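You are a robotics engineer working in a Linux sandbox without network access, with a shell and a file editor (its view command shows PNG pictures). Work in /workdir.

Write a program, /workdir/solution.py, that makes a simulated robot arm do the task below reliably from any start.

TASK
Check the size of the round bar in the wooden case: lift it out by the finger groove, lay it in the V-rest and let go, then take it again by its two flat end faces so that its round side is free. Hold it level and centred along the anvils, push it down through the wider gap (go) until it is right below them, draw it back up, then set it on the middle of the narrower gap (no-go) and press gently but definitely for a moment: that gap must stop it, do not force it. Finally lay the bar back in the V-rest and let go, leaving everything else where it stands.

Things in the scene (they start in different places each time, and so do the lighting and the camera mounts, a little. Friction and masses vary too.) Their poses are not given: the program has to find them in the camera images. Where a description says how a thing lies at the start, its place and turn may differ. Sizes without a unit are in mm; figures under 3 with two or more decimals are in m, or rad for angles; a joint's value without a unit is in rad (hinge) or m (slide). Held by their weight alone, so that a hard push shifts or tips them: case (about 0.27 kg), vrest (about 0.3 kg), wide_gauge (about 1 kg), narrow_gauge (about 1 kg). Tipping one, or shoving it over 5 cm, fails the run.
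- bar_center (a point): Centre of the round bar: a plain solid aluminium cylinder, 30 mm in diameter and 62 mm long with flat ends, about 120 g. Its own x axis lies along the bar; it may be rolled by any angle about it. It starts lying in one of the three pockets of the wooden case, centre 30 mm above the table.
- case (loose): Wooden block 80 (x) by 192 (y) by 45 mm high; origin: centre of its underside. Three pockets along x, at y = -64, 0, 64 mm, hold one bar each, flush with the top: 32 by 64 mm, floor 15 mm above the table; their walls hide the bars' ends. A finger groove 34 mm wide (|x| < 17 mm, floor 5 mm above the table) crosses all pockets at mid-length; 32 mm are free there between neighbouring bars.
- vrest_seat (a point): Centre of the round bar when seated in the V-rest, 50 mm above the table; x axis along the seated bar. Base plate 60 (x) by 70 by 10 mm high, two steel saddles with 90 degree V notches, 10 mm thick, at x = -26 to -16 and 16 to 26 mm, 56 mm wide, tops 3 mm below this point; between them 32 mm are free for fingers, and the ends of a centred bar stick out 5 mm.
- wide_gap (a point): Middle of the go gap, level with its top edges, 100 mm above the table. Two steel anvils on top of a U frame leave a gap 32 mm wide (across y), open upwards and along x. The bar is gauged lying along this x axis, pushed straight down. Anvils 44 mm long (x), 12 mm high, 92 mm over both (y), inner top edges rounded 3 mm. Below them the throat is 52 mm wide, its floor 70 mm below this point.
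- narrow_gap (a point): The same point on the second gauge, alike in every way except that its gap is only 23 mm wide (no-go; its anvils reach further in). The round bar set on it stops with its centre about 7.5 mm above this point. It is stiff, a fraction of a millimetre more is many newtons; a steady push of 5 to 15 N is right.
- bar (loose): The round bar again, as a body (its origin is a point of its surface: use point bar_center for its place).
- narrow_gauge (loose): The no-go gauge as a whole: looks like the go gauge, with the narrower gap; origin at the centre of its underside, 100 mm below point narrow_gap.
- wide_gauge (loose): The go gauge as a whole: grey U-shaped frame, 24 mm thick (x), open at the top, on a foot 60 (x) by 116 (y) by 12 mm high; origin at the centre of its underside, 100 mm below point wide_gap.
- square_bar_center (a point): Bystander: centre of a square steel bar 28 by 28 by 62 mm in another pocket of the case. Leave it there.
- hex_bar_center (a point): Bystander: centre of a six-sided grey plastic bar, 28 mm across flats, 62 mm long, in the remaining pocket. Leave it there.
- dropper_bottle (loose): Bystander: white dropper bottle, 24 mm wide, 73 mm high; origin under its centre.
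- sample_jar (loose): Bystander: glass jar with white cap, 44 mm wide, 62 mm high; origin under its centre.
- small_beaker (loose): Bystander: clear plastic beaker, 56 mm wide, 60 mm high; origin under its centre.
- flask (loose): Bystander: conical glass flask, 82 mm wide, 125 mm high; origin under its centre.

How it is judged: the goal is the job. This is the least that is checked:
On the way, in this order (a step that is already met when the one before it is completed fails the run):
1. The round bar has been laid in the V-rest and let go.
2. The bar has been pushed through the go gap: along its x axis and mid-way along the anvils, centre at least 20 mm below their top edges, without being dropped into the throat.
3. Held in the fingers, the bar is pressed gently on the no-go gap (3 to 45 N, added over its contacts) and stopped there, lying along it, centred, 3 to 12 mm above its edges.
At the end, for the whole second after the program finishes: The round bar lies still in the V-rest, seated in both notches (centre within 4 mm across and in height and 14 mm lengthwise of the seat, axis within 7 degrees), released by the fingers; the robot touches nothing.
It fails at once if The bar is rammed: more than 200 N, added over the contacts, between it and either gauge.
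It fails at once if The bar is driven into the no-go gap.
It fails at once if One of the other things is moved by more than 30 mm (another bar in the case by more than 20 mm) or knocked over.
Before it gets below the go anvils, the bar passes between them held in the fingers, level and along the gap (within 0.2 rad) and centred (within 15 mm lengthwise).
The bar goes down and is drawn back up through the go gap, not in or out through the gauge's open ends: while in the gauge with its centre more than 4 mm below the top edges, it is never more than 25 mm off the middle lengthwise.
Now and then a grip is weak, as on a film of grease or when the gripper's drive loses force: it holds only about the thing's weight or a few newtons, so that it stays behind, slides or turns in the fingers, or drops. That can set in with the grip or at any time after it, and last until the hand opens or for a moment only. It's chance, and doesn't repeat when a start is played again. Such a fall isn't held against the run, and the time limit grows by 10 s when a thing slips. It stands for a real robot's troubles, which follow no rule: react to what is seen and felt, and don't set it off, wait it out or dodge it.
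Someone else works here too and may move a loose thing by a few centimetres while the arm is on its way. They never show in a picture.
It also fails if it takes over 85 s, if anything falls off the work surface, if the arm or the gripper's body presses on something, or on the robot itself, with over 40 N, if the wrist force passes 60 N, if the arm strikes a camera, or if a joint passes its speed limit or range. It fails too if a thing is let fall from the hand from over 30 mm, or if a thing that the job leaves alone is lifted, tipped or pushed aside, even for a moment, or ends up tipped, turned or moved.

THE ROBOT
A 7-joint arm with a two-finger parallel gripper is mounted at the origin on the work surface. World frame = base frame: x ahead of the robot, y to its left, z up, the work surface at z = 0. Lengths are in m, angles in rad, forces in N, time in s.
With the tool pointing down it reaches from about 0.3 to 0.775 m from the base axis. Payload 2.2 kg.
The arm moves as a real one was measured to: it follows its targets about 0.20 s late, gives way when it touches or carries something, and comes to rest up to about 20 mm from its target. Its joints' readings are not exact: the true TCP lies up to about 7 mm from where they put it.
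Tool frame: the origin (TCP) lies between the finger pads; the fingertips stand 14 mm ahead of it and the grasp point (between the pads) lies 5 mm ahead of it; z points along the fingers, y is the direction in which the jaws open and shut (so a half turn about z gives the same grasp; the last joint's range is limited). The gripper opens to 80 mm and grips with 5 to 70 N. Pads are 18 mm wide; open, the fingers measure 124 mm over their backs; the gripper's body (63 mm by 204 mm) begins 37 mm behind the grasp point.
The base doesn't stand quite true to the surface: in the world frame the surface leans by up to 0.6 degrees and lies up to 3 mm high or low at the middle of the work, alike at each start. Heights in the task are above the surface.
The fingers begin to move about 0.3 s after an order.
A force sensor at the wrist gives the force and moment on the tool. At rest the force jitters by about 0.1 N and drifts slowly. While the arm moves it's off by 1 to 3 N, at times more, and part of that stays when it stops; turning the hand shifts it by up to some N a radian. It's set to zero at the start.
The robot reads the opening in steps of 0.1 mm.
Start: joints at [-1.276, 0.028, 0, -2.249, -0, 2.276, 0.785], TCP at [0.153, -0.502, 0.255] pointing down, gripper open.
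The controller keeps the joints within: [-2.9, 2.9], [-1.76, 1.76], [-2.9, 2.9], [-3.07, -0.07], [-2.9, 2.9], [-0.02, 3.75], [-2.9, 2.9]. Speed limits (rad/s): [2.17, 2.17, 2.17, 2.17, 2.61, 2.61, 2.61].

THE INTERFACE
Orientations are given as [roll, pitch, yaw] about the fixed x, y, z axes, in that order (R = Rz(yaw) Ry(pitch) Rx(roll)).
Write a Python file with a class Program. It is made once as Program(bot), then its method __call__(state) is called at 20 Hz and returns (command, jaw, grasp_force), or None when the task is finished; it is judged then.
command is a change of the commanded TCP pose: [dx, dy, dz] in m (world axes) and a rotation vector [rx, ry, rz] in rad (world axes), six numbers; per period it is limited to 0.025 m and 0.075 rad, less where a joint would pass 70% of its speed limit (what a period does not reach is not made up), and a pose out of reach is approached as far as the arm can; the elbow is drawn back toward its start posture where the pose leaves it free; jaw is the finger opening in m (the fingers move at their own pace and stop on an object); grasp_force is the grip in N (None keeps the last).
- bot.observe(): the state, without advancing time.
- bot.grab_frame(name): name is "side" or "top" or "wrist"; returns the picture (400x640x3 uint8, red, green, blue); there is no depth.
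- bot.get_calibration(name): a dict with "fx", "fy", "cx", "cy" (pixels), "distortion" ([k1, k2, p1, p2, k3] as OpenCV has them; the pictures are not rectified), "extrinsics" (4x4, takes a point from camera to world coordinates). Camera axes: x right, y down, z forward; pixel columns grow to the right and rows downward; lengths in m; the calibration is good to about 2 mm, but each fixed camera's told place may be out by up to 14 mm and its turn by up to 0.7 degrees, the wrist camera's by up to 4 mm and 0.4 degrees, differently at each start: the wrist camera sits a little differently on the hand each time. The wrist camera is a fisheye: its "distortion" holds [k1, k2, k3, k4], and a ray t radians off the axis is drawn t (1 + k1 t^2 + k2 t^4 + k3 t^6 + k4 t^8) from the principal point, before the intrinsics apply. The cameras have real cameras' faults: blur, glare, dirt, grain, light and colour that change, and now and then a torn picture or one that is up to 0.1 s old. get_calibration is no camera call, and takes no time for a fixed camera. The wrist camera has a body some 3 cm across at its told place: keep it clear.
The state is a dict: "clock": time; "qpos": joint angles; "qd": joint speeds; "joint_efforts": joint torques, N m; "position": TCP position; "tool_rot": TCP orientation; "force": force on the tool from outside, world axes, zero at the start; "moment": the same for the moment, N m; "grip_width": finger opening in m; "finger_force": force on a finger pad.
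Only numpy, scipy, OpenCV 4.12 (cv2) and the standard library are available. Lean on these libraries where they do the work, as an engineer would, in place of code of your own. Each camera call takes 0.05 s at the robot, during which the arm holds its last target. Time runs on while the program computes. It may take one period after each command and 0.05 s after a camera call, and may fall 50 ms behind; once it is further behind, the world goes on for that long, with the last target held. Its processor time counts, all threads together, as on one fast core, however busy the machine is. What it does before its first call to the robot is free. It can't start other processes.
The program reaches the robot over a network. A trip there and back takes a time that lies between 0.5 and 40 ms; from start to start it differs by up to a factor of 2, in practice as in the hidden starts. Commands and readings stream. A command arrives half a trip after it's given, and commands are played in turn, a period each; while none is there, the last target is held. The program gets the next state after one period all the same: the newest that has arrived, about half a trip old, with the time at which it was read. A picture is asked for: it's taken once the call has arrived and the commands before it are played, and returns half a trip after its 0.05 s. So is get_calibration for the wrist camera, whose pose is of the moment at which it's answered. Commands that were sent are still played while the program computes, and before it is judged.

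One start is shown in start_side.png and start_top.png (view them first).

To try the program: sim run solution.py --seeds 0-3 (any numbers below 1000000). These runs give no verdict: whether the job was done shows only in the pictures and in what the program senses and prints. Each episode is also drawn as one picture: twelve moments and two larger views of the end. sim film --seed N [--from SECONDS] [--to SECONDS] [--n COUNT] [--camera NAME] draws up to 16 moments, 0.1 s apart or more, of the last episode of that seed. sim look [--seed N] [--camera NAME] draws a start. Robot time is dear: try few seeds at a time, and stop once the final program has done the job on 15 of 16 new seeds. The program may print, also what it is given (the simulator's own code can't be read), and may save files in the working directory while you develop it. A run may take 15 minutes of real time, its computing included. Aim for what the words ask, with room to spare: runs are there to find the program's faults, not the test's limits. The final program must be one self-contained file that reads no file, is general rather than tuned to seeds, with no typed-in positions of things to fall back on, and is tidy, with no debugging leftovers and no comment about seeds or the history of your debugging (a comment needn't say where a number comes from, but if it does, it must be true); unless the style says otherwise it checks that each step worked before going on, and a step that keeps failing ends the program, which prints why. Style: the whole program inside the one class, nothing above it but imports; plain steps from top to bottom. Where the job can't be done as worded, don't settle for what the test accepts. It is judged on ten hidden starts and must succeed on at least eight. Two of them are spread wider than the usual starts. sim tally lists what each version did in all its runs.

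```bash
cd /workdir; ls -la; sim --help; nproc; python3 -c "import cv2,scipy;print(cv2.__version__,scipy.__version__)"
```

View /workdir/start_side.png

View /workdir/start_top.png

```text
total 576
drwxr-xr-x  3 agent agent   4096 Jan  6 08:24 .
drwxr-xr-x 23 root  root    4096 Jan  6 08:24 ..
drwxr-xr-x  2 agent agent   4096 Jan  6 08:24 pics
-rw-r--r--  1 agent agent 304049 Jan  1  1970 start_side.png
-rw-r--r--  1 agent agent 269273 Jan  1  1970 start_top.png
usage: sim [-h] {run,look,film,tally} ...

positional arguments:
  {run,look,film,tally}

options:
  -h, --help            show this help message and exit
4
4.12.0 1.16.1
```

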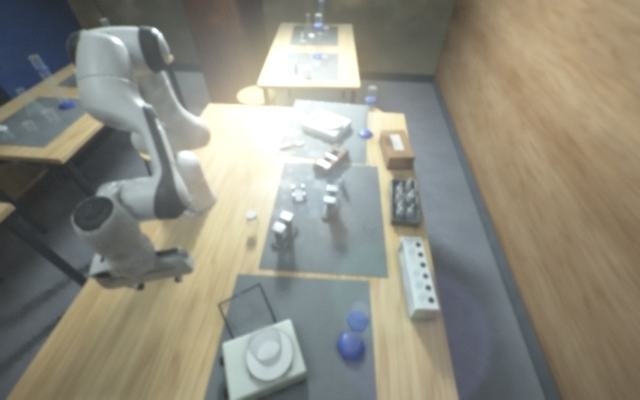

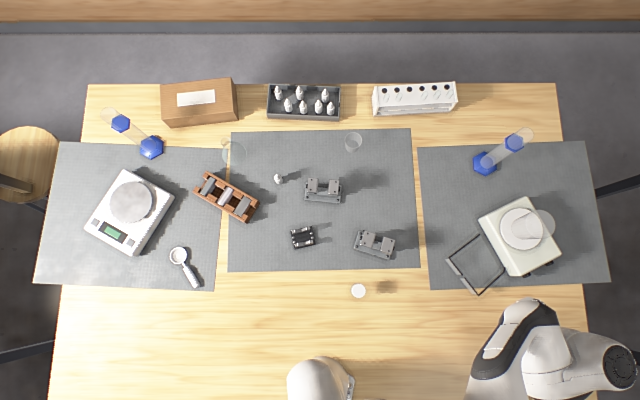

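```bash
cd /workdir; for c in run look film tally; do sim $c --help; done; ls pics; sim look --seed 1 --camera top; sim look --seed 2 --camera wrist; sim look --seed 3; ls pics
```

```text
usage: sim run [-h] [--seeds SEEDS] [--film] program

positional arguments:
  program

options:
  -h, --help     show this help message and exit
  --seeds SEEDS
  --film
usage: sim look [-h] [--seed SEED] [--camera CAMERA]

options:
  -h, --help       show this help message and exit
  --seed SEED
  --camera CAMERA
usage: sim film [-h] [--seed SEED] [--from START] [--to STOP] [--n N]
                [--camera CAMERA]

options:
  -h, --help       show this help message and exit
  --seed SEED
  --from START
  --to STOP
  --n N
  --camera CAMERA
usage: sim tally [-h] [program]

positional arguments:
  program

options:
  -h, --help  show this help message and exit
picture: /workdir/pics/look_1.png
picture: /workdir/pics/look_2.png
picture: /workdir/pics/look_3.png
look_1.png
look_2.png
look_3.png
```

View /workdir/pics/look_1.png

View /workdir/pics/look_2.png

View /workdir/pics/look_3.png

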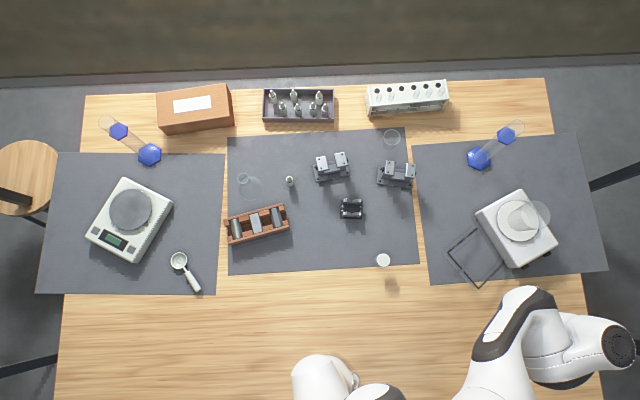

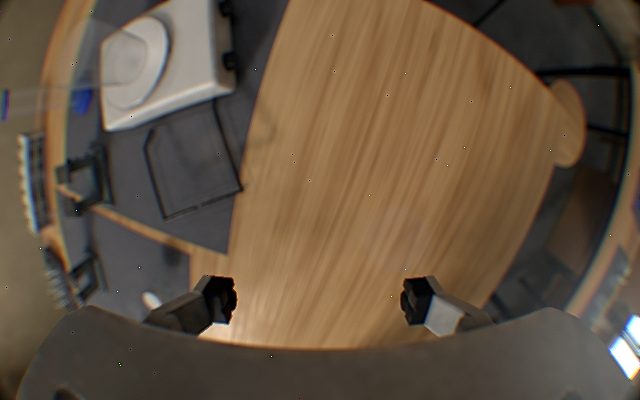

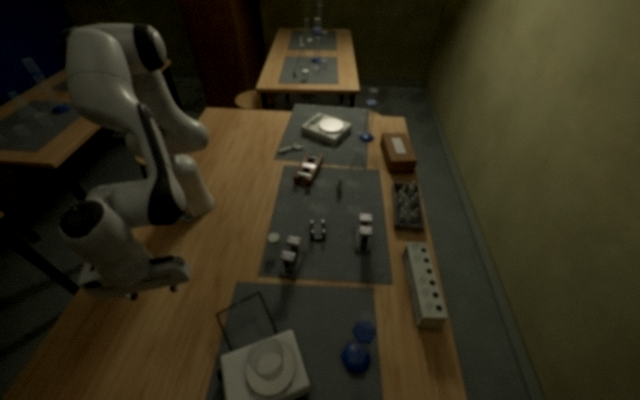

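```bash
mkdir -p /workdir/dev /workdir/data; cd /workdir; cat > dev/collect.py <<'E'
import numpy as np, cv2, pickle, os, time
from scipy.spatial.transform import Rotation as Ro
class Program:
    def __init__(s,bot):
        s.bot=bot; s.g=s.run(); s.log=[]; s.frames=[]; s.jaw=0.08
    def __call__(s,st):
        s.st=st
        if not hasattr(s,'p'):
            s.p=np.array(st['position']); s.R=Ro.from_euler('xyz',st['tool_rot']); print(st)
        s.log.append((dict(st),s.p.copy(),s.R.as_matrix()))
        return next(s.g,None)
    def go(s,p,yaw,T,hold=20):
        p0=s.p.copy();R0=s.R;R1=Ro.from_euler('xyz',[np.pi,0,yaw]);rv=(R1*R0.inv()).as_rotvec();n=int(T*20)
        for i in range(1,n+1+hold):
            u=min(i/n,1);u=u*u*(3-2*u)
            q=p0+(np.array(p)-p0)*u;R=Ro.from_rotvec(rv*u)*R0
            c=np.r_[q-s.p,(R*s.R.inv()).as_rotvec()];s.p=q;s.R=R
            yield c,s.jaw,20
    def snap(s,n):
        im=s.bot.grab_frame(n);c=s.bot.get_calibration(n);s.frames.append((n,im,c,dict(s.bot.observe())))
    def run(s):
        for n in ['top','side','wrist']:
            s.snap(n);print(n,s.frames[-1][2])
        yield from s.go([.42,-.15,.25],0,2.5); s.snap('wrist')
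        yield from s.go([.42,0,.25],0,1); s.snap('wrist')
        s.jaw=.04
        yield from s.go([.42,.2,.25],0,1); s.snap('wrist')
        s.jaw=.0
        yield from s.go([.5,.2,.18],0,1); s.snap('wrist')
        s.jaw=.062
        yield from s.go([.5,0,.18],0,1); s.snap('wrist')
        s.jaw=.08
        yield from s.go([.5,-.15,.18],0,1); s.snap('wrist')
        yield from s.go([.5,-.05,.18],1.2,2); s.snap('wrist');s.snap('top')
        k=len([f for f in os.listdir('data') if f.startswith('c')])
        pickle.dump((s.frames,s.log),open('data/c%d_%d.pkl'%(k,os.getpid()),'wb'))
E
time sim run dev/collect.py --seeds 0-2; ls data pics
```

```text
seed 0: ran (18.64 s)
  peaks (forces smoothed over 0.04 s; joint_speed as a share of its limit): {'wrist_N': 1.41, 'joint_speed': 0.29}
  printed:
    {'clock': 0.0, 'qpos': array([-1.27611752e+00,  2.97464783e-02,  1.33227235e-04, -2.25399700e+00,
           -8.19238926e-08,  2.27598825e+00,  7.85433003e-01]), 'qd': array([-1.67691513e-03, -6.44791537e-04, -1.06895564e-03,  6.99772053e-04,
            1.10976610e-03,  2.34877097e-03, -2.54613414e-05]), 'joint_efforts': array([  0.14712707, -29.91669278,   0.21730042,  21.87320899,
             0.47211326,   2.56613569,   0.03396175]), 'position': array([ 0.15187521, -0.50014642,  0.25137498]), 'tool_rot': array([-3.14158903,  0.00775523, -1.27602027]), 'force': array([0., 0., 0.]), 'moment': array([-0.00206708, -0.00133706, -0.00310921]), 'finger_force': 0.0, 'grip_width': 0.080512}
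    top {'fx': 387.2, 'fy': 387.2, 'cx': 323.5, 'cy': 198.7, 'distortion': array([0., 0., 0., 0., 0.]), 'extrinsics': array([[-0.03078537, -0.97837894,  0.20451629,  0.2962107 ],
           [-0.99952062,  0.03080625, -0.00308252, -0.01577285],
           [-0.0032845 , -0.20451315, -0.97885831,  1.20874269],
           [ 0.        ,  0.        ,  0.        ,  1.        ]])}
    side {'fx': 291.73333333333335, 'fy': 291.73333333333335, 'cx': 318.5, 'cy': 200.1, 'distortion': array([0., 0., 0., 0., 0.]), 'extrinsics': array([[ 0.99576576,  0.06140652, -0.06840894,  0.60067374],
           [ 0.09174546, -0.71057707,  0.69761235, -0.80767066],
           [-0.00577187, -0.70093471, -0.71320209,  0.89631259],
           [ 0.        ,  0.        ,  0.        ,  1.        ]])}
    wrist {'fx': 248.172, 'fy': 248.19600000000003, 'cx': 319.1, 'cy': 208.336, 'distortion': array([-2.252e-02,  2.300e-03, -1.790e-03, -1.000e-05]), 'extrinsics': array([[-9.57141647e-01, -2.73260767e-01, -9.59605215e-02,
             1.70567587e-01],
           [-2.89618669e-01,  9.04154223e-01,  3.14048033e-01,
            -5.67240713e-01],
           [ 9.46104279e-04,  3.28380410e-01, -9.44545082e-01,
             3.29646763e-01],
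           [ 0.00000000e+00,  0.00000000e+00,  0.00000000e+00,
             1.00000000e+00]])}
seed 1: ran (18.72 s)
  peaks (forces smoothed over 0.04 s; joint_speed as a share of its limit): {'wrist_N': 1.41, 'joint_speed': 0.29}
  printed:
    {'clock': 0.0, 'qpos': array([-1.27609646e+00,  2.97657847e-02,  1.03848182e-04, -2.25401797e+00,
            5.86909269e-06,  2.27604397e+00,  7.85391363e-01]), 'qd': array([-1.43202852e-03, -2.28672108e-05,  2.12606590e-03,  2.14850927e-03,
            1.31997842e-03,  1.07761824e-03,  4.54316177e-04]), 'joint_efforts': array([  0.15153054, -29.88392681,   0.23305222,  21.91221322,
             0.50130078,   2.57872012,   0.03344872]), 'position': array([ 0.15187204, -0.50014909,  0.25136067]), 'tool_rot': array([-3.14158508,  0.00773978, -1.27599079]), 'force': array([0., 0., 0.]), 'moment': array([ 0.0030682 , -0.00701991,  0.00207691]), 'finger_force': 0.0, 'grip_width': 0.080512}
    top {'fx': 387.2, 'fy': 387.2, 'cx': 323.5, 'cy': 198.7, 'distortion': array([0., 0., 0., 0., 0.]), 'extrinsics': array([[-0.03939769, -0.9762679 ,  0.21295258,  0.26890943],
           [-0.99910665,  0.04174873,  0.00655286, -0.0021899 ],
           [-0.01528785, -0.21250417, -0.97704056,  1.22364167],
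           [ 0.        ,  0.        ,  0.        ,  1.        ]])}
    side {'fx': 291.73333333333335, 'fy': 291.73333333333335, 'cx': 318.5, 'cy': 200.1, 'distortion': array([0., 0., 0., 0., 0.]), 'extrinsics': array([[ 0.99756716,  0.0255233 , -0.06487158,  0.60056648],
           [ 0.06317337, -0.7244557 ,  0.68642047, -0.7941832 ],
           [-0.02947687, -0.68884868, -0.72430561,  0.91170203],
           [ 0.        ,  0.        ,  0.        ,  1.        ]])}
    wrist {'fx': 248.172, 'fy': 248.19600000000003, 'cx': 319.1, 'cy': 208.336, 'distortion': array([-2.252e-02,  2.300e-03, -1.790e-03, -1.000e-05]), 'extrinsics': array([[-9.57141596e-01, -2.73260941e-01, -9.59605322e-02,
             1.70566748e-01],
           [-2.89618837e-01,  9.04154174e-01,  3.14048021e-01,
            -5.67240706e-01],
           [ 9.46057866e-04,  3.28380402e-01, -9.44545084e-01,
             3.29644959e-01],
           [ 0.00000000e+00,  0.00000000e+00,  0.00000000e+00,
             1.00000000e+00]])}
seed 2: ran (18.64 s)
  peaks (forces smoothed over 0.04 s; joint_speed as a share of its limit): {'wrist_N': 1.41, 'joint_speed': 0.29}; upsets: ['vrest was moved 19 mm at 10.6 s']
  printed:
    {'clock': 0.0, 'qpos': array([-1.27606810e+00,  2.97665057e-02,  1.17397277e-04, -2.25399896e+00,
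           -1.70507123e-05,  2.27606087e+00,  7.85405403e-01]), 'qd': array([ 1.04166133e-03,  6.45297218e-04,  1.32154515e-03, -5.21099202e-04,
            1.11324848e-03,  2.23135317e-04, -6.33440530e-05]), 'joint_efforts': array([ 1.46535958e-01, -2.99140023e+01,  1.84080873e-01,  2.18728516e+01,
            4.81089854e-01,  2.56835947e+00, -1.47983808e-03]), 'position': array([ 0.15189402, -0.50015384,  0.25136995]), 'tool_rot': array([ 3.14158319,  0.0077046 , -1.27594807]), 'force': array([0., 0., 0.]), 'moment': array([ 0.00077272,  0.00403131, -0.0021956 ]), 'finger_force': 0.0, 'grip_width': 0.080512}
    top {'fx': 387.2, 'fy': 387.2, 'cx': 323.5, 'cy': 198.7, 'distortion': array([0., 0., 0., 0., 0.]), 'extrinsics': array([[-1.03097334e-01, -9.71891804e-01,  2.11653633e-01,
             2.87446823e-01],
           [-9.94671233e-01,  1.00676590e-01, -2.22117617e-02,
             1.09304893e-02],
           [ 2.78863136e-04, -2.12815754e-01, -9.77092307e-01,
             1.23777385e+00],
           [ 0.00000000e+00,  0.00000000e+00,  0.00000000e+00,
             1.00000000e+00]])}
    side {'fx': 291.73333333333335, 'fy': 291.73333333333335, 'cx': 318.5, 'cy': 200.1, 'distortion': array([0., 0., 0., 0., 0.]), 'extrinsics': array([[ 0.99683443,  0.06449768, -0.0464884 ,  0.59920809],
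           [ 0.07899833, -0.73757029,  0.67063353, -0.7853384 ],
           [ 0.00896584, -0.6721831 , -0.74033067,  0.93488889],
           [ 0.        ,  0.        ,  0.        ,  1.        ]])}
    wrist {'fx': 248.172, 'fy': 248.19600000000003, 'cx': 319.1, 'cy': 208.336, 'distortion': array([-2.252e-02,  2.300e-03, -1.790e-03, -1.000e-05]), 'extrinsics': array([[-9.57141647e-01, -2.73260767e-01, -9.59605215e-02,
             1.70566536e-01],
           [-2.89618669e-01,  9.04154223e-01,  3.14048033e-01,
            -5.67243353e-01],
           [ 9.46104279e-04,  3.28380410e-01, -9.44545082e-01,
             3.29642553e-01],
           [ 0.00000000e+00,  0.00000000e+00,  0.00000000e+00,
             1.00000000e+00]])}
seed 0 drawn, picture: /workdir/pics/film_3_0.png
seed 1 drawn, picture: /workdir/pics/film_3_1.png
seed 2 drawn, picture: /workdir/pics/film_3_2.png
3 run
data:
c0_1062.pkl
c1_1061.pkl
c2_1060.pkl

pics:
film_3_0.png
film_3_1.png
film_3_2.png
look_1.png
look_2.png
look_3.png

real	0m23.301s
user	0m0.024s
sys	0m0.009s
```

```bash
cd /workdir; cat > dev/v1.py <<'E'
import pickle,glob,numpy as np,cv2
from scipy.spatial.transform import Rotation as Ro
np.set_printoptions(precision=4,suppress=True,linewidth=160)
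for k,f in enumerate(sorted(glob.glob('data/c*.pkl'))):
    fr,log=pickle.load(open(f,'rb'))
    ims=[x[1][...,::-1] for x in fr[3:]]
    cv2.imwrite('pics/m%d.png'%k,np.vstack([np.hstack(ims[i:i+2]) for i in range(0,8,2)]))
    for n,im,c,st in fr:
        if n=='wrist':
            T=np.eye(4);T[:3,:3]=Ro.from_euler('xyz',st['tool_rot']).as_matrix();T[:3,3]=st['position']
            X=np.linalg.inv(T)@c['extrinsics'];print(X[:3,3],Ro.from_matrix(X[:3,:3]).as_rotvec(),st['grip_width'])
    if k==0:
      for st,p,R in log[::4]:
        print('%.2f'%st['clock'],p,(st['position']-p)*1000,(Ro.from_euler('xyz',st['tool_rot'])*Ro.from_matrix(R).inv()).as_rotvec(),st['force'],st['grip_width'])
E
python3 dev/v1.py
```

View /workdir/pics/m0.png

View /workdir/pics/m1.png

View /workdir/pics/m2.png

```text
[ 0.069   0.0016 -0.0788] [-0.2571 -0.2559  1.5566] 0.080512
[ 0.069   0.0016 -0.0788] [-0.2572 -0.256   1.5567] 0.079968
[ 0.069   0.0016 -0.0788] [-0.2571 -0.256   1.5567] 0.079968
[ 0.069   0.0016 -0.0788] [-0.2572 -0.2559  1.5566] 0.039984
[ 0.069   0.0016 -0.0788] [-0.2571 -0.2559  1.5566] 0.000408
[ 0.069   0.0016 -0.0788] [-0.2571 -0.2559  1.5567] 0.062016
[ 0.069   0.0016 -0.0788] [-0.2572 -0.2559  1.5567] 0.079968
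[ 0.069   0.0016 -0.0788] [-0.2571 -0.256   1.5566] 0.079968
0.00 [ 0.1519 -0.5002  0.2514] [0. 0. 0.] [0. 0. 0.] [0. 0. 0.] 0.080512
0.40 [ 0.1568 -0.4938  0.2513] [-4.8713 -6.3287 -0.0123] [ 0.0002  0.0001 -0.0232] [-0.1167 -0.2021  0.0136] 0.080512
0.60 [ 0.1703 -0.4761  0.2513] [-13.901  -20.3062  -2.2746] [ 0.0057  0.002  -0.0734] [-0.7763 -0.2628 -0.1144] 0.080104
0.80 [ 0.1908 -0.4493  0.2512] [-19.129  -32.7505  -5.9311] [ 0.0167  0.007  -0.111 ] [-0.5297 -0.6032  1.1995] 0.079968
1.00 [ 0.2167 -0.4155  0.251 ] [-22.4074 -40.8526  -5.8702] [ 0.0219  0.0132 -0.1371] [0.0121 0.2185 1.0127] 0.079968
1.20 [ 0.2463 -0.3769  0.2509] [-25.1679 -45.8075  -4.7318] [ 0.0192  0.0207 -0.1534] [-1.2293 -0.5404 -0.2291] 0.079968
1.40 [ 0.2779 -0.3356  0.2507] [-26.6929 -47.5378  -4.1601] [ 0.0163  0.0248 -0.163 ] [ 1.2658 -1.8573 -2.0764] 0.079968
1.60 [ 0.31   -0.2937  0.2506] [-27.0766 -46.6044  -3.6582] [ 0.0137  0.0256 -0.1657] [ 0.4596  1.422  -0.6017] 0.079968
1.80 [ 0.3408 -0.2535  0.2504] [-26.7128 -43.5371  -3.0313] [ 0.0099  0.0255 -0.1607] [-0.1411  0.3056 -0.5509] 0.079968
2.00 [ 0.3687 -0.217   0.2503] [-25.3397 -38.779   -2.4506] [ 0.0055  0.0246 -0.1477] [-1.6344  1.646  -0.4155] 0.079968
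2.20 [ 0.3921 -0.1864  0.2501] [-23.2829 -32.1813  -2.2973] [ 0.0005  0.0229 -0.1268] [ 0.0093  1.6181 -1.1707] 0.079968
2.40 [ 0.4093 -0.1639  0.2501] [-22.1019 -23.0224  -2.1179] [-0.0063  0.0199 -0.0982] [-1.0484  1.0564  0.1922] 0.079968
2.60 [ 0.4187 -0.1516  0.25  ] [-18.1821 -12.2365  -0.3984] [-0.0099  0.015  -0.0623] [0.3972 0.5669 0.4126] 0.079968
2.80 [ 0.42 -0.15  0.25] [-10.5738  -1.2981   0.137 ] [-0.0082  0.0124 -0.0242] [-0.1958  0.4009 -0.8598] 0.079968
3.00 [ 0.42 -0.15  0.25] [-7.9224  1.6422 -0.6257] [-0.0046  0.0123 -0.0141] [ 0.2194  0.1161 -0.1949] 0.079968
3.20 [ 0.42 -0.15  0.25] [-7.9128  0.8409 -0.8391] [-0.0002  0.0112 -0.0147] [-0.0118 -0.1411  0.0291] 0.079968
3.40 [ 0.42 -0.15  0.25] [-7.7725  1.0937 -0.7374] [ 0.0032  0.0097 -0.0148] [0.3591 0.0018 0.0787] 0.079968
3.60 [ 0.42 -0.15  0.25] [-7.5762  1.5828 -0.6402] [ 0.0064  0.0084 -0.0142] [ 0.2579 -0.1298  0.4326] 0.079968
3.88 [ 0.42   -0.1458  0.25  ] [-7.4352 -2.3022 -0.5867] [ 0.0097  0.007  -0.0135] [-0.0318  0.0564  0.4847] 0.079968
4.08 [ 0.42   -0.1176  0.25  ] [ -6.091  -26.6922  -0.5753] [ 0.0105  0.0067 -0.0045] [ 0.1569 -1.2607 -0.1179] 0.079968
4.28 [ 0.42  -0.075  0.25 ] [ -0.4275 -47.516   -1.8539] [0.0102 0.0104 0.0086] [0.9987 0.1779 0.2408] 0.079968
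4.48 [ 0.42   -0.0324  0.25  ] [  3.8314 -48.0541  -4.6854] [0.0047 0.0192 0.0174] [-1.1093  1.0211  0.7857] 0.079968
4.68 [ 0.42   -0.0042  0.25  ] [  4.1472 -31.7625  -4.1861] [-0.0005  0.0185  0.0215] [-0.3925  0.2569  1.4219] 0.079968
4.88 [0.42 0.   0.25] [ 2.3454 -8.269  -2.9623] [-0.0058  0.0156  0.0222] [0.8393 0.469  0.6107] 0.079968
5.08 [0.42 0.   0.25] [ 1.2575 -2.6124 -2.8226] [-0.0066  0.0152  0.0193] [ 0.1687  0.4761 -0.5181] 0.079968
5.28 [0.42 0.   0.25] [ 0.9334 -4.0056 -2.7269] [-0.0022  0.0149  0.0146] [-0.1359  0.0025  0.0964] 0.079968
5.48 [0.42 0.   0.25] [ 0.7873 -3.7496 -2.4661] [0.0024 0.0142 0.0124] [-0.3745  0.4371 -0.002 ] 0.079968
5.68 [0.42 0.   0.25] [ 0.6104 -2.869  -2.2888] [0.0067 0.0137 0.0107] [0.072  0.0147 0.009 ] 0.079968
5.96 [0.42   0.0056 0.25  ] [ 0.4084 -7.7316 -2.0985] [0.0118 0.0132 0.0085] [-0.3231  0.2551  0.1865] 0.079968
6.16 [0.42   0.0432 0.25  ] [  0.3626 -39.1313  -2.0521] [0.0125 0.0133 0.0067] [ 0.2374 -0.5989  0.095 ] 0.079968
6.36 [0.42 0.1  0.25] [ -1.3572 -62.7789  -2.5615] [0.0061 0.015  0.0091] [-0.7839  0.7956 -0.2869] 0.06596
6.56 [0.42   0.1568 0.25  ] [ -6.4634 -63.267   -1.2615] [-0.0091  0.0091  0.0161] [ 1.8051 -0.383  -1.1547] 0.045968
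6.76 [0.42   0.1944 0.25  ] [ -9.9929 -44.4745   1.4345] [-0.0121 -0.0002  0.0177] [1.5246 1.1491 0.0621] 0.04012
6.96 [0.42 0.2  0.25] [-10.7879 -13.1286   1.3138] [-0.003   0.0013  0.0138] [0.0997 1.4143 0.3239] 0.039984
7.16 [0.42 0.2  0.25] [-8.8235 -4.8902 -0.6467] [-0.      0.0066  0.0107] [0.2331 0.5393 0.3032] 0.039984
7.36 [0.42 0.2  0.25] [-6.9191 -6.7241 -1.3098] [0.0011 0.0087 0.0076] [-0.2181  0.5082  0.0159] 0.039984
7.56 [0.42 0.2  0.25] [-6.7607 -6.8367 -1.1102] [0.0015 0.0086 0.0072] [-0.1281  0.2791  0.0704] 0.039984
7.76 [0.42 0.2  0.25] [-6.9449 -6.4101 -0.8987] [0.0017 0.0084 0.0075] [-0.2745  0.1687 -0.3071] 0.039984
8.04 [0.4222 0.2    0.248 ] [-9.2152 -6.3906  1.0604] [0.002  0.0087 0.0075] [-0.0901  0.3385 -0.1391] 0.039984
8.24 [0.4373 0.2    0.2349] [-22.4455  -6.867   12.951 ] [0.0005 0.0076 0.0079] [-0.6551  0.5108  0.031 ] 0.039984
8.44 [0.46  0.2   0.215] [-33.485   -8.0241  23.8839] [0.0002 0.0013 0.0083] [ 0.5466 -0.7793  0.1034] 0.025976
8.64 [0.4827 0.2    0.1951] [-35.6185  -9.2509  25.512 ] [0.0013 0.001  0.0078] [ 1.2981 -0.695  -0.1374] 0.005984
8.84 [0.4978 0.2    0.182 ] [-28.1074  -9.4921  17.617 ] [0.003  0.0058 0.0058] [-0.8065 -0.495   0.5701] 0.000408
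9.04 [0.5  0.2  0.18] [-13.8947  -8.5528   3.3822] [0.0042 0.0124 0.0028] [ 0.1797  0.0074 -0.2088] 0.000408
9.24 [0.5  0.2  0.18] [-8.0979 -6.7871 -1.8879] [0.0046 0.016  0.002 ] [ 0.319   0.2549 -0.6946] 0.000408
9.44 [0.5  0.2  0.18] [-6.9693 -5.5163 -1.0447] [0.0041 0.013  0.0039] [0.1174 0.0899 0.1639] 0.000408
9.64 [0.5  0.2  0.18] [-6.7898 -5.4881 -0.9908] [0.0027 0.0122 0.0043] [-0.0311 -0.1658  0.3032] 0.000408
9.84 [0.5  0.2  0.18] [-6.7054 -5.7305 -1.0915] [0.0012 0.0118 0.0043] [-0.2309  0.0287  0.1516] 0.000408
10.12 [0.5    0.1944 0.18  ] [-6.6295 -0.2683 -1.1427] [-0.0005  0.0112  0.0044] [-0.0958  0.0246 -0.1773] 0.000408
10.32 [0.5    0.1568 0.18  ] [-4.6975 32.2199 -1.2941] [-0.0025  0.0108 -0.0039] [ 0.0919  0.813  -0.6315] 0.000408
10.52 [0.5  0.1  0.18] [ 1.4565 57.561  -4.4653] [-0.0112  0.0147 -0.0082] [ 0.7885  2.2437 -0.2149] 0.014552
10.72 [0.5    0.0432 0.18  ] [ 5.7887 54.2527 -6.7728] [-0.0189  0.0177 -0.0099] [0.6713 1.7884 0.2309] 0.034408
10.92 [0.5    0.0056 0.18  ] [ 5.2336 31.2553 -5.6755] [-0.0196  0.0188 -0.0124] [-0.2399 -0.6466  1.3665] 0.0544
11.12 [0.5  0.   0.18] [ 2.7551 -0.3039 -4.4304] [-0.0174  0.0188 -0.0125] [-1.3995 -0.7004  0.2692] 0.06188
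11.32 [0.5  0.   0.18] [ 1.635  -5.7421 -4.2593] [-0.0164  0.0186 -0.0095] [-0.2631  0.1725  0.3663] 0.062016
11.52 [0.5  0.   0.18] [ 1.4497 -5.2024 -4.4315] [-0.0163  0.0186 -0.0084] [-0.01   -0.0723  0.    ] 0.062016
11.72 [0.5  0.   0.18] [ 1.44   -4.615  -4.4577] [-0.0162  0.0186 -0.0073] [0.127  0.0871 0.1297] 0.062016
11.92 [0.5  0.   0.18] [ 1.4444 -3.9918 -4.4544] [-0.0161  0.0186 -0.006 ] [0.1488 0.1169 0.3036] 0.062016
12.20 [ 0.5    -0.0042  0.18  ] [ 1.447   0.9615 -4.4542] [-0.0159  0.0185 -0.0046] [ 0.2647  0.0794 -0.0361] 0.062016
12.40 [ 0.5    -0.0324  0.18  ] [ 1.4281 25.2961 -4.4528] [-0.0158  0.0186 -0.0047] [-0.0538  1.6239  0.3764] 0.062016
12.60 [ 0.5   -0.075  0.18 ] [ 0.5749 42.5546 -4.3494] [-0.015   0.0186 -0.0044] [-0.5548  0.2531 -0.3899] 0.076024
12.80 [ 0.5    -0.1176  0.18  ] [-3.6701 40.5823 -3.8294] [-0.0129  0.0175 -0.0079] [0.2729 1.2024 0.5069] 0.079968
13.00 [ 0.5    -0.1458  0.18  ] [-7.6504 25.9389 -0.3335] [-0.0111  0.0089 -0.0102] [-0.4924 -0.8071 -0.3215] 0.079968
13.20 [ 0.5  -0.15  0.18] [-8.5156  3.2822  1.3095] [-0.0112  0.0022 -0.01  ] [ 0.1265 -1.1006 -0.3165] 0.079968
13.40 [ 0.5  -0.15  0.18] [-7.6739 -1.7836  0.0593] [-0.0118  0.0031 -0.0084] [ 0.0909 -0.167   0.0143] 0.079968
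13.60 [ 0.5  -0.15  0.18] [-6.965  -0.6143 -0.3968] [-0.0115  0.0035 -0.0058] [-0.2505 -0.0837 -0.1351] 0.079968
13.80 [ 0.5  -0.15  0.18] [-6.6524  0.0881 -0.3637] [-0.0107  0.0032 -0.0046] [ 0.274   0.1888 -0.345 ] 0.079968
14.00 [ 0.5  -0.15  0.18] [-6.658  -0.0274 -0.3775] [-0.0097  0.0029 -0.0051] [ 0.2468  0.0834 -0.3721] 0.079968
14.28 [ 0.5    -0.1493  0.18  ] [-6.6317 -0.7345 -0.4294] [-0.0085  0.0025 -0.0141] [ 0.3752  0.2565 -0.4229] 0.079968
14.48 [ 0.5    -0.1439  0.18  ] [-6.296  -4.9451 -0.4708] [-0.0076  0.0021 -0.0672] [-0.1659 -0.3424  0.1223] 0.079968
14.68 [ 0.5    -0.1344  0.18  ] [-4.7967 -9.3181 -0.5773] [-0.0056  0.0016 -0.1215] [-0.0132  0.0411  0.1868] 0.079968
14.88 [ 0.5    -0.1218  0.18  ] [ -2.1963 -12.4748  -0.6878] [-0.0029  0.0011 -0.163 ] [-0.1752  0.2923 -0.4135] 0.079968
15.08 [ 0.5    -0.1075  0.18  ] [  0.6343 -14.4554  -1.028 ] [ 0.0004  0.0013 -0.1897] [-0.7496  0.2566  0.5654] 0.079968
15.28 [ 0.5    -0.0925  0.18  ] [  1.9684 -15.3051  -2.6525] [ 0.0044  0.005  -0.2016] [-0.7145  0.9617  1.175 ] 0.079968
15.48 [ 0.5    -0.0782  0.18  ] [  2.7474 -15.2963  -4.3912] [ 0.0084  0.0093 -0.1984] [-0.9264 -0.3457  0.8878] 0.079968
15.68 [ 0.5    -0.0656  0.18  ] [  3.2054 -14.4587  -5.4341] [ 0.0118  0.0123 -0.18  ] [0.236  0.9071 0.9188] 0.079968
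15.88 [ 0.5    -0.0561  0.18  ] [  3.152  -12.4135  -5.3685] [ 0.0143  0.0133 -0.146 ] [-0.1015  0.6949  0.6613] 0.079968
16.08 [ 0.5    -0.0507  0.18  ] [ 2.9758 -8.2802 -5.0895] [ 0.0156  0.0136 -0.0958] [-0.459   0.8425  0.1349] 0.079968
16.28 [ 0.5  -0.05  0.18] [ 2.7659 -3.7484 -4.9419] [ 0.0161  0.0136 -0.0392] [ 0.1244  0.1639 -0.0418] 0.079968
16.48 [ 0.5  -0.05  0.18] [ 2.6334 -2.7577 -4.8967] [ 0.0161  0.0136 -0.0218] [-0.151   0.1442  0.0068] 0.079968
16.68 [ 0.5  -0.05  0.18] [ 2.6395 -2.5635 -4.9264] [ 0.0161  0.0136 -0.0185] [-0.4202  0.1839 -0.2923] 0.079968
16.88 [ 0.5  -0.05  0.18] [ 2.6776 -1.9863 -4.9526] [ 0.0161  0.0137 -0.0172] [-0.4349 -0.1631  0.0341] 0.079968
17.08 [ 0.5  -0.05  0.18] [ 2.7494 -1.4315 -4.9331] [ 0.0161  0.0137 -0.0161] [-0.3363  0.3655 -0.1529] 0.079968
[ 0.069   0.0016 -0.0788] [-0.2571 -0.256   1.5567] 0.080512
[ 0.069   0.0016 -0.0788] [-0.2572 -0.2559  1.5566] 0.079968
[ 0.069   0.0016 -0.0788] [-0.2573 -0.2559  1.5567] 0.079968
[ 0.069   0.0016 -0.0788] [-0.2572 -0.256   1.5566] 0.039984
[ 0.069   0.0016 -0.0788] [-0.2571 -0.256   1.5567] 0.000408
[ 0.069   0.0016 -0.0788] [-0.2571 -0.2559  1.5567] 0.062016
[ 0.069   0.0016 -0.0788] [-0.2571 -0.2559  1.5567] 0.079968
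[ 0.069   0.0016 -0.0788] [-0.2571 -0.256   1.5567] 0.079968
[ 0.069   0.0016 -0.0788] [-0.2571 -0.256   1.5566] 0.080512
[ 0.069   0.0016 -0.0788] [-0.2572 -0.2559  1.5567] 0.079968
[ 0.069   0.0016 -0.0788] [-0.2572 -0.2559  1.5566] 0.079968
[ 0.069   0.0016 -0.0788] [-0.2572 -0.256   1.5566] 0.039984
[ 0.069   0.0016 -0.0788] [-0.2571 -0.2559  1.5567] 0.000408
[ 0.069   0.0016 -0.0788] [-0.2571 -0.2559  1.5566] 0.062016
[ 0.069   0.0016 -0.0788] [-0.2571 -0.2559  1.5567] 0.079968
[ 0.069   0.0016 -0.0788] [-0.2572 -0.2559  1.5567] 0.079968
```

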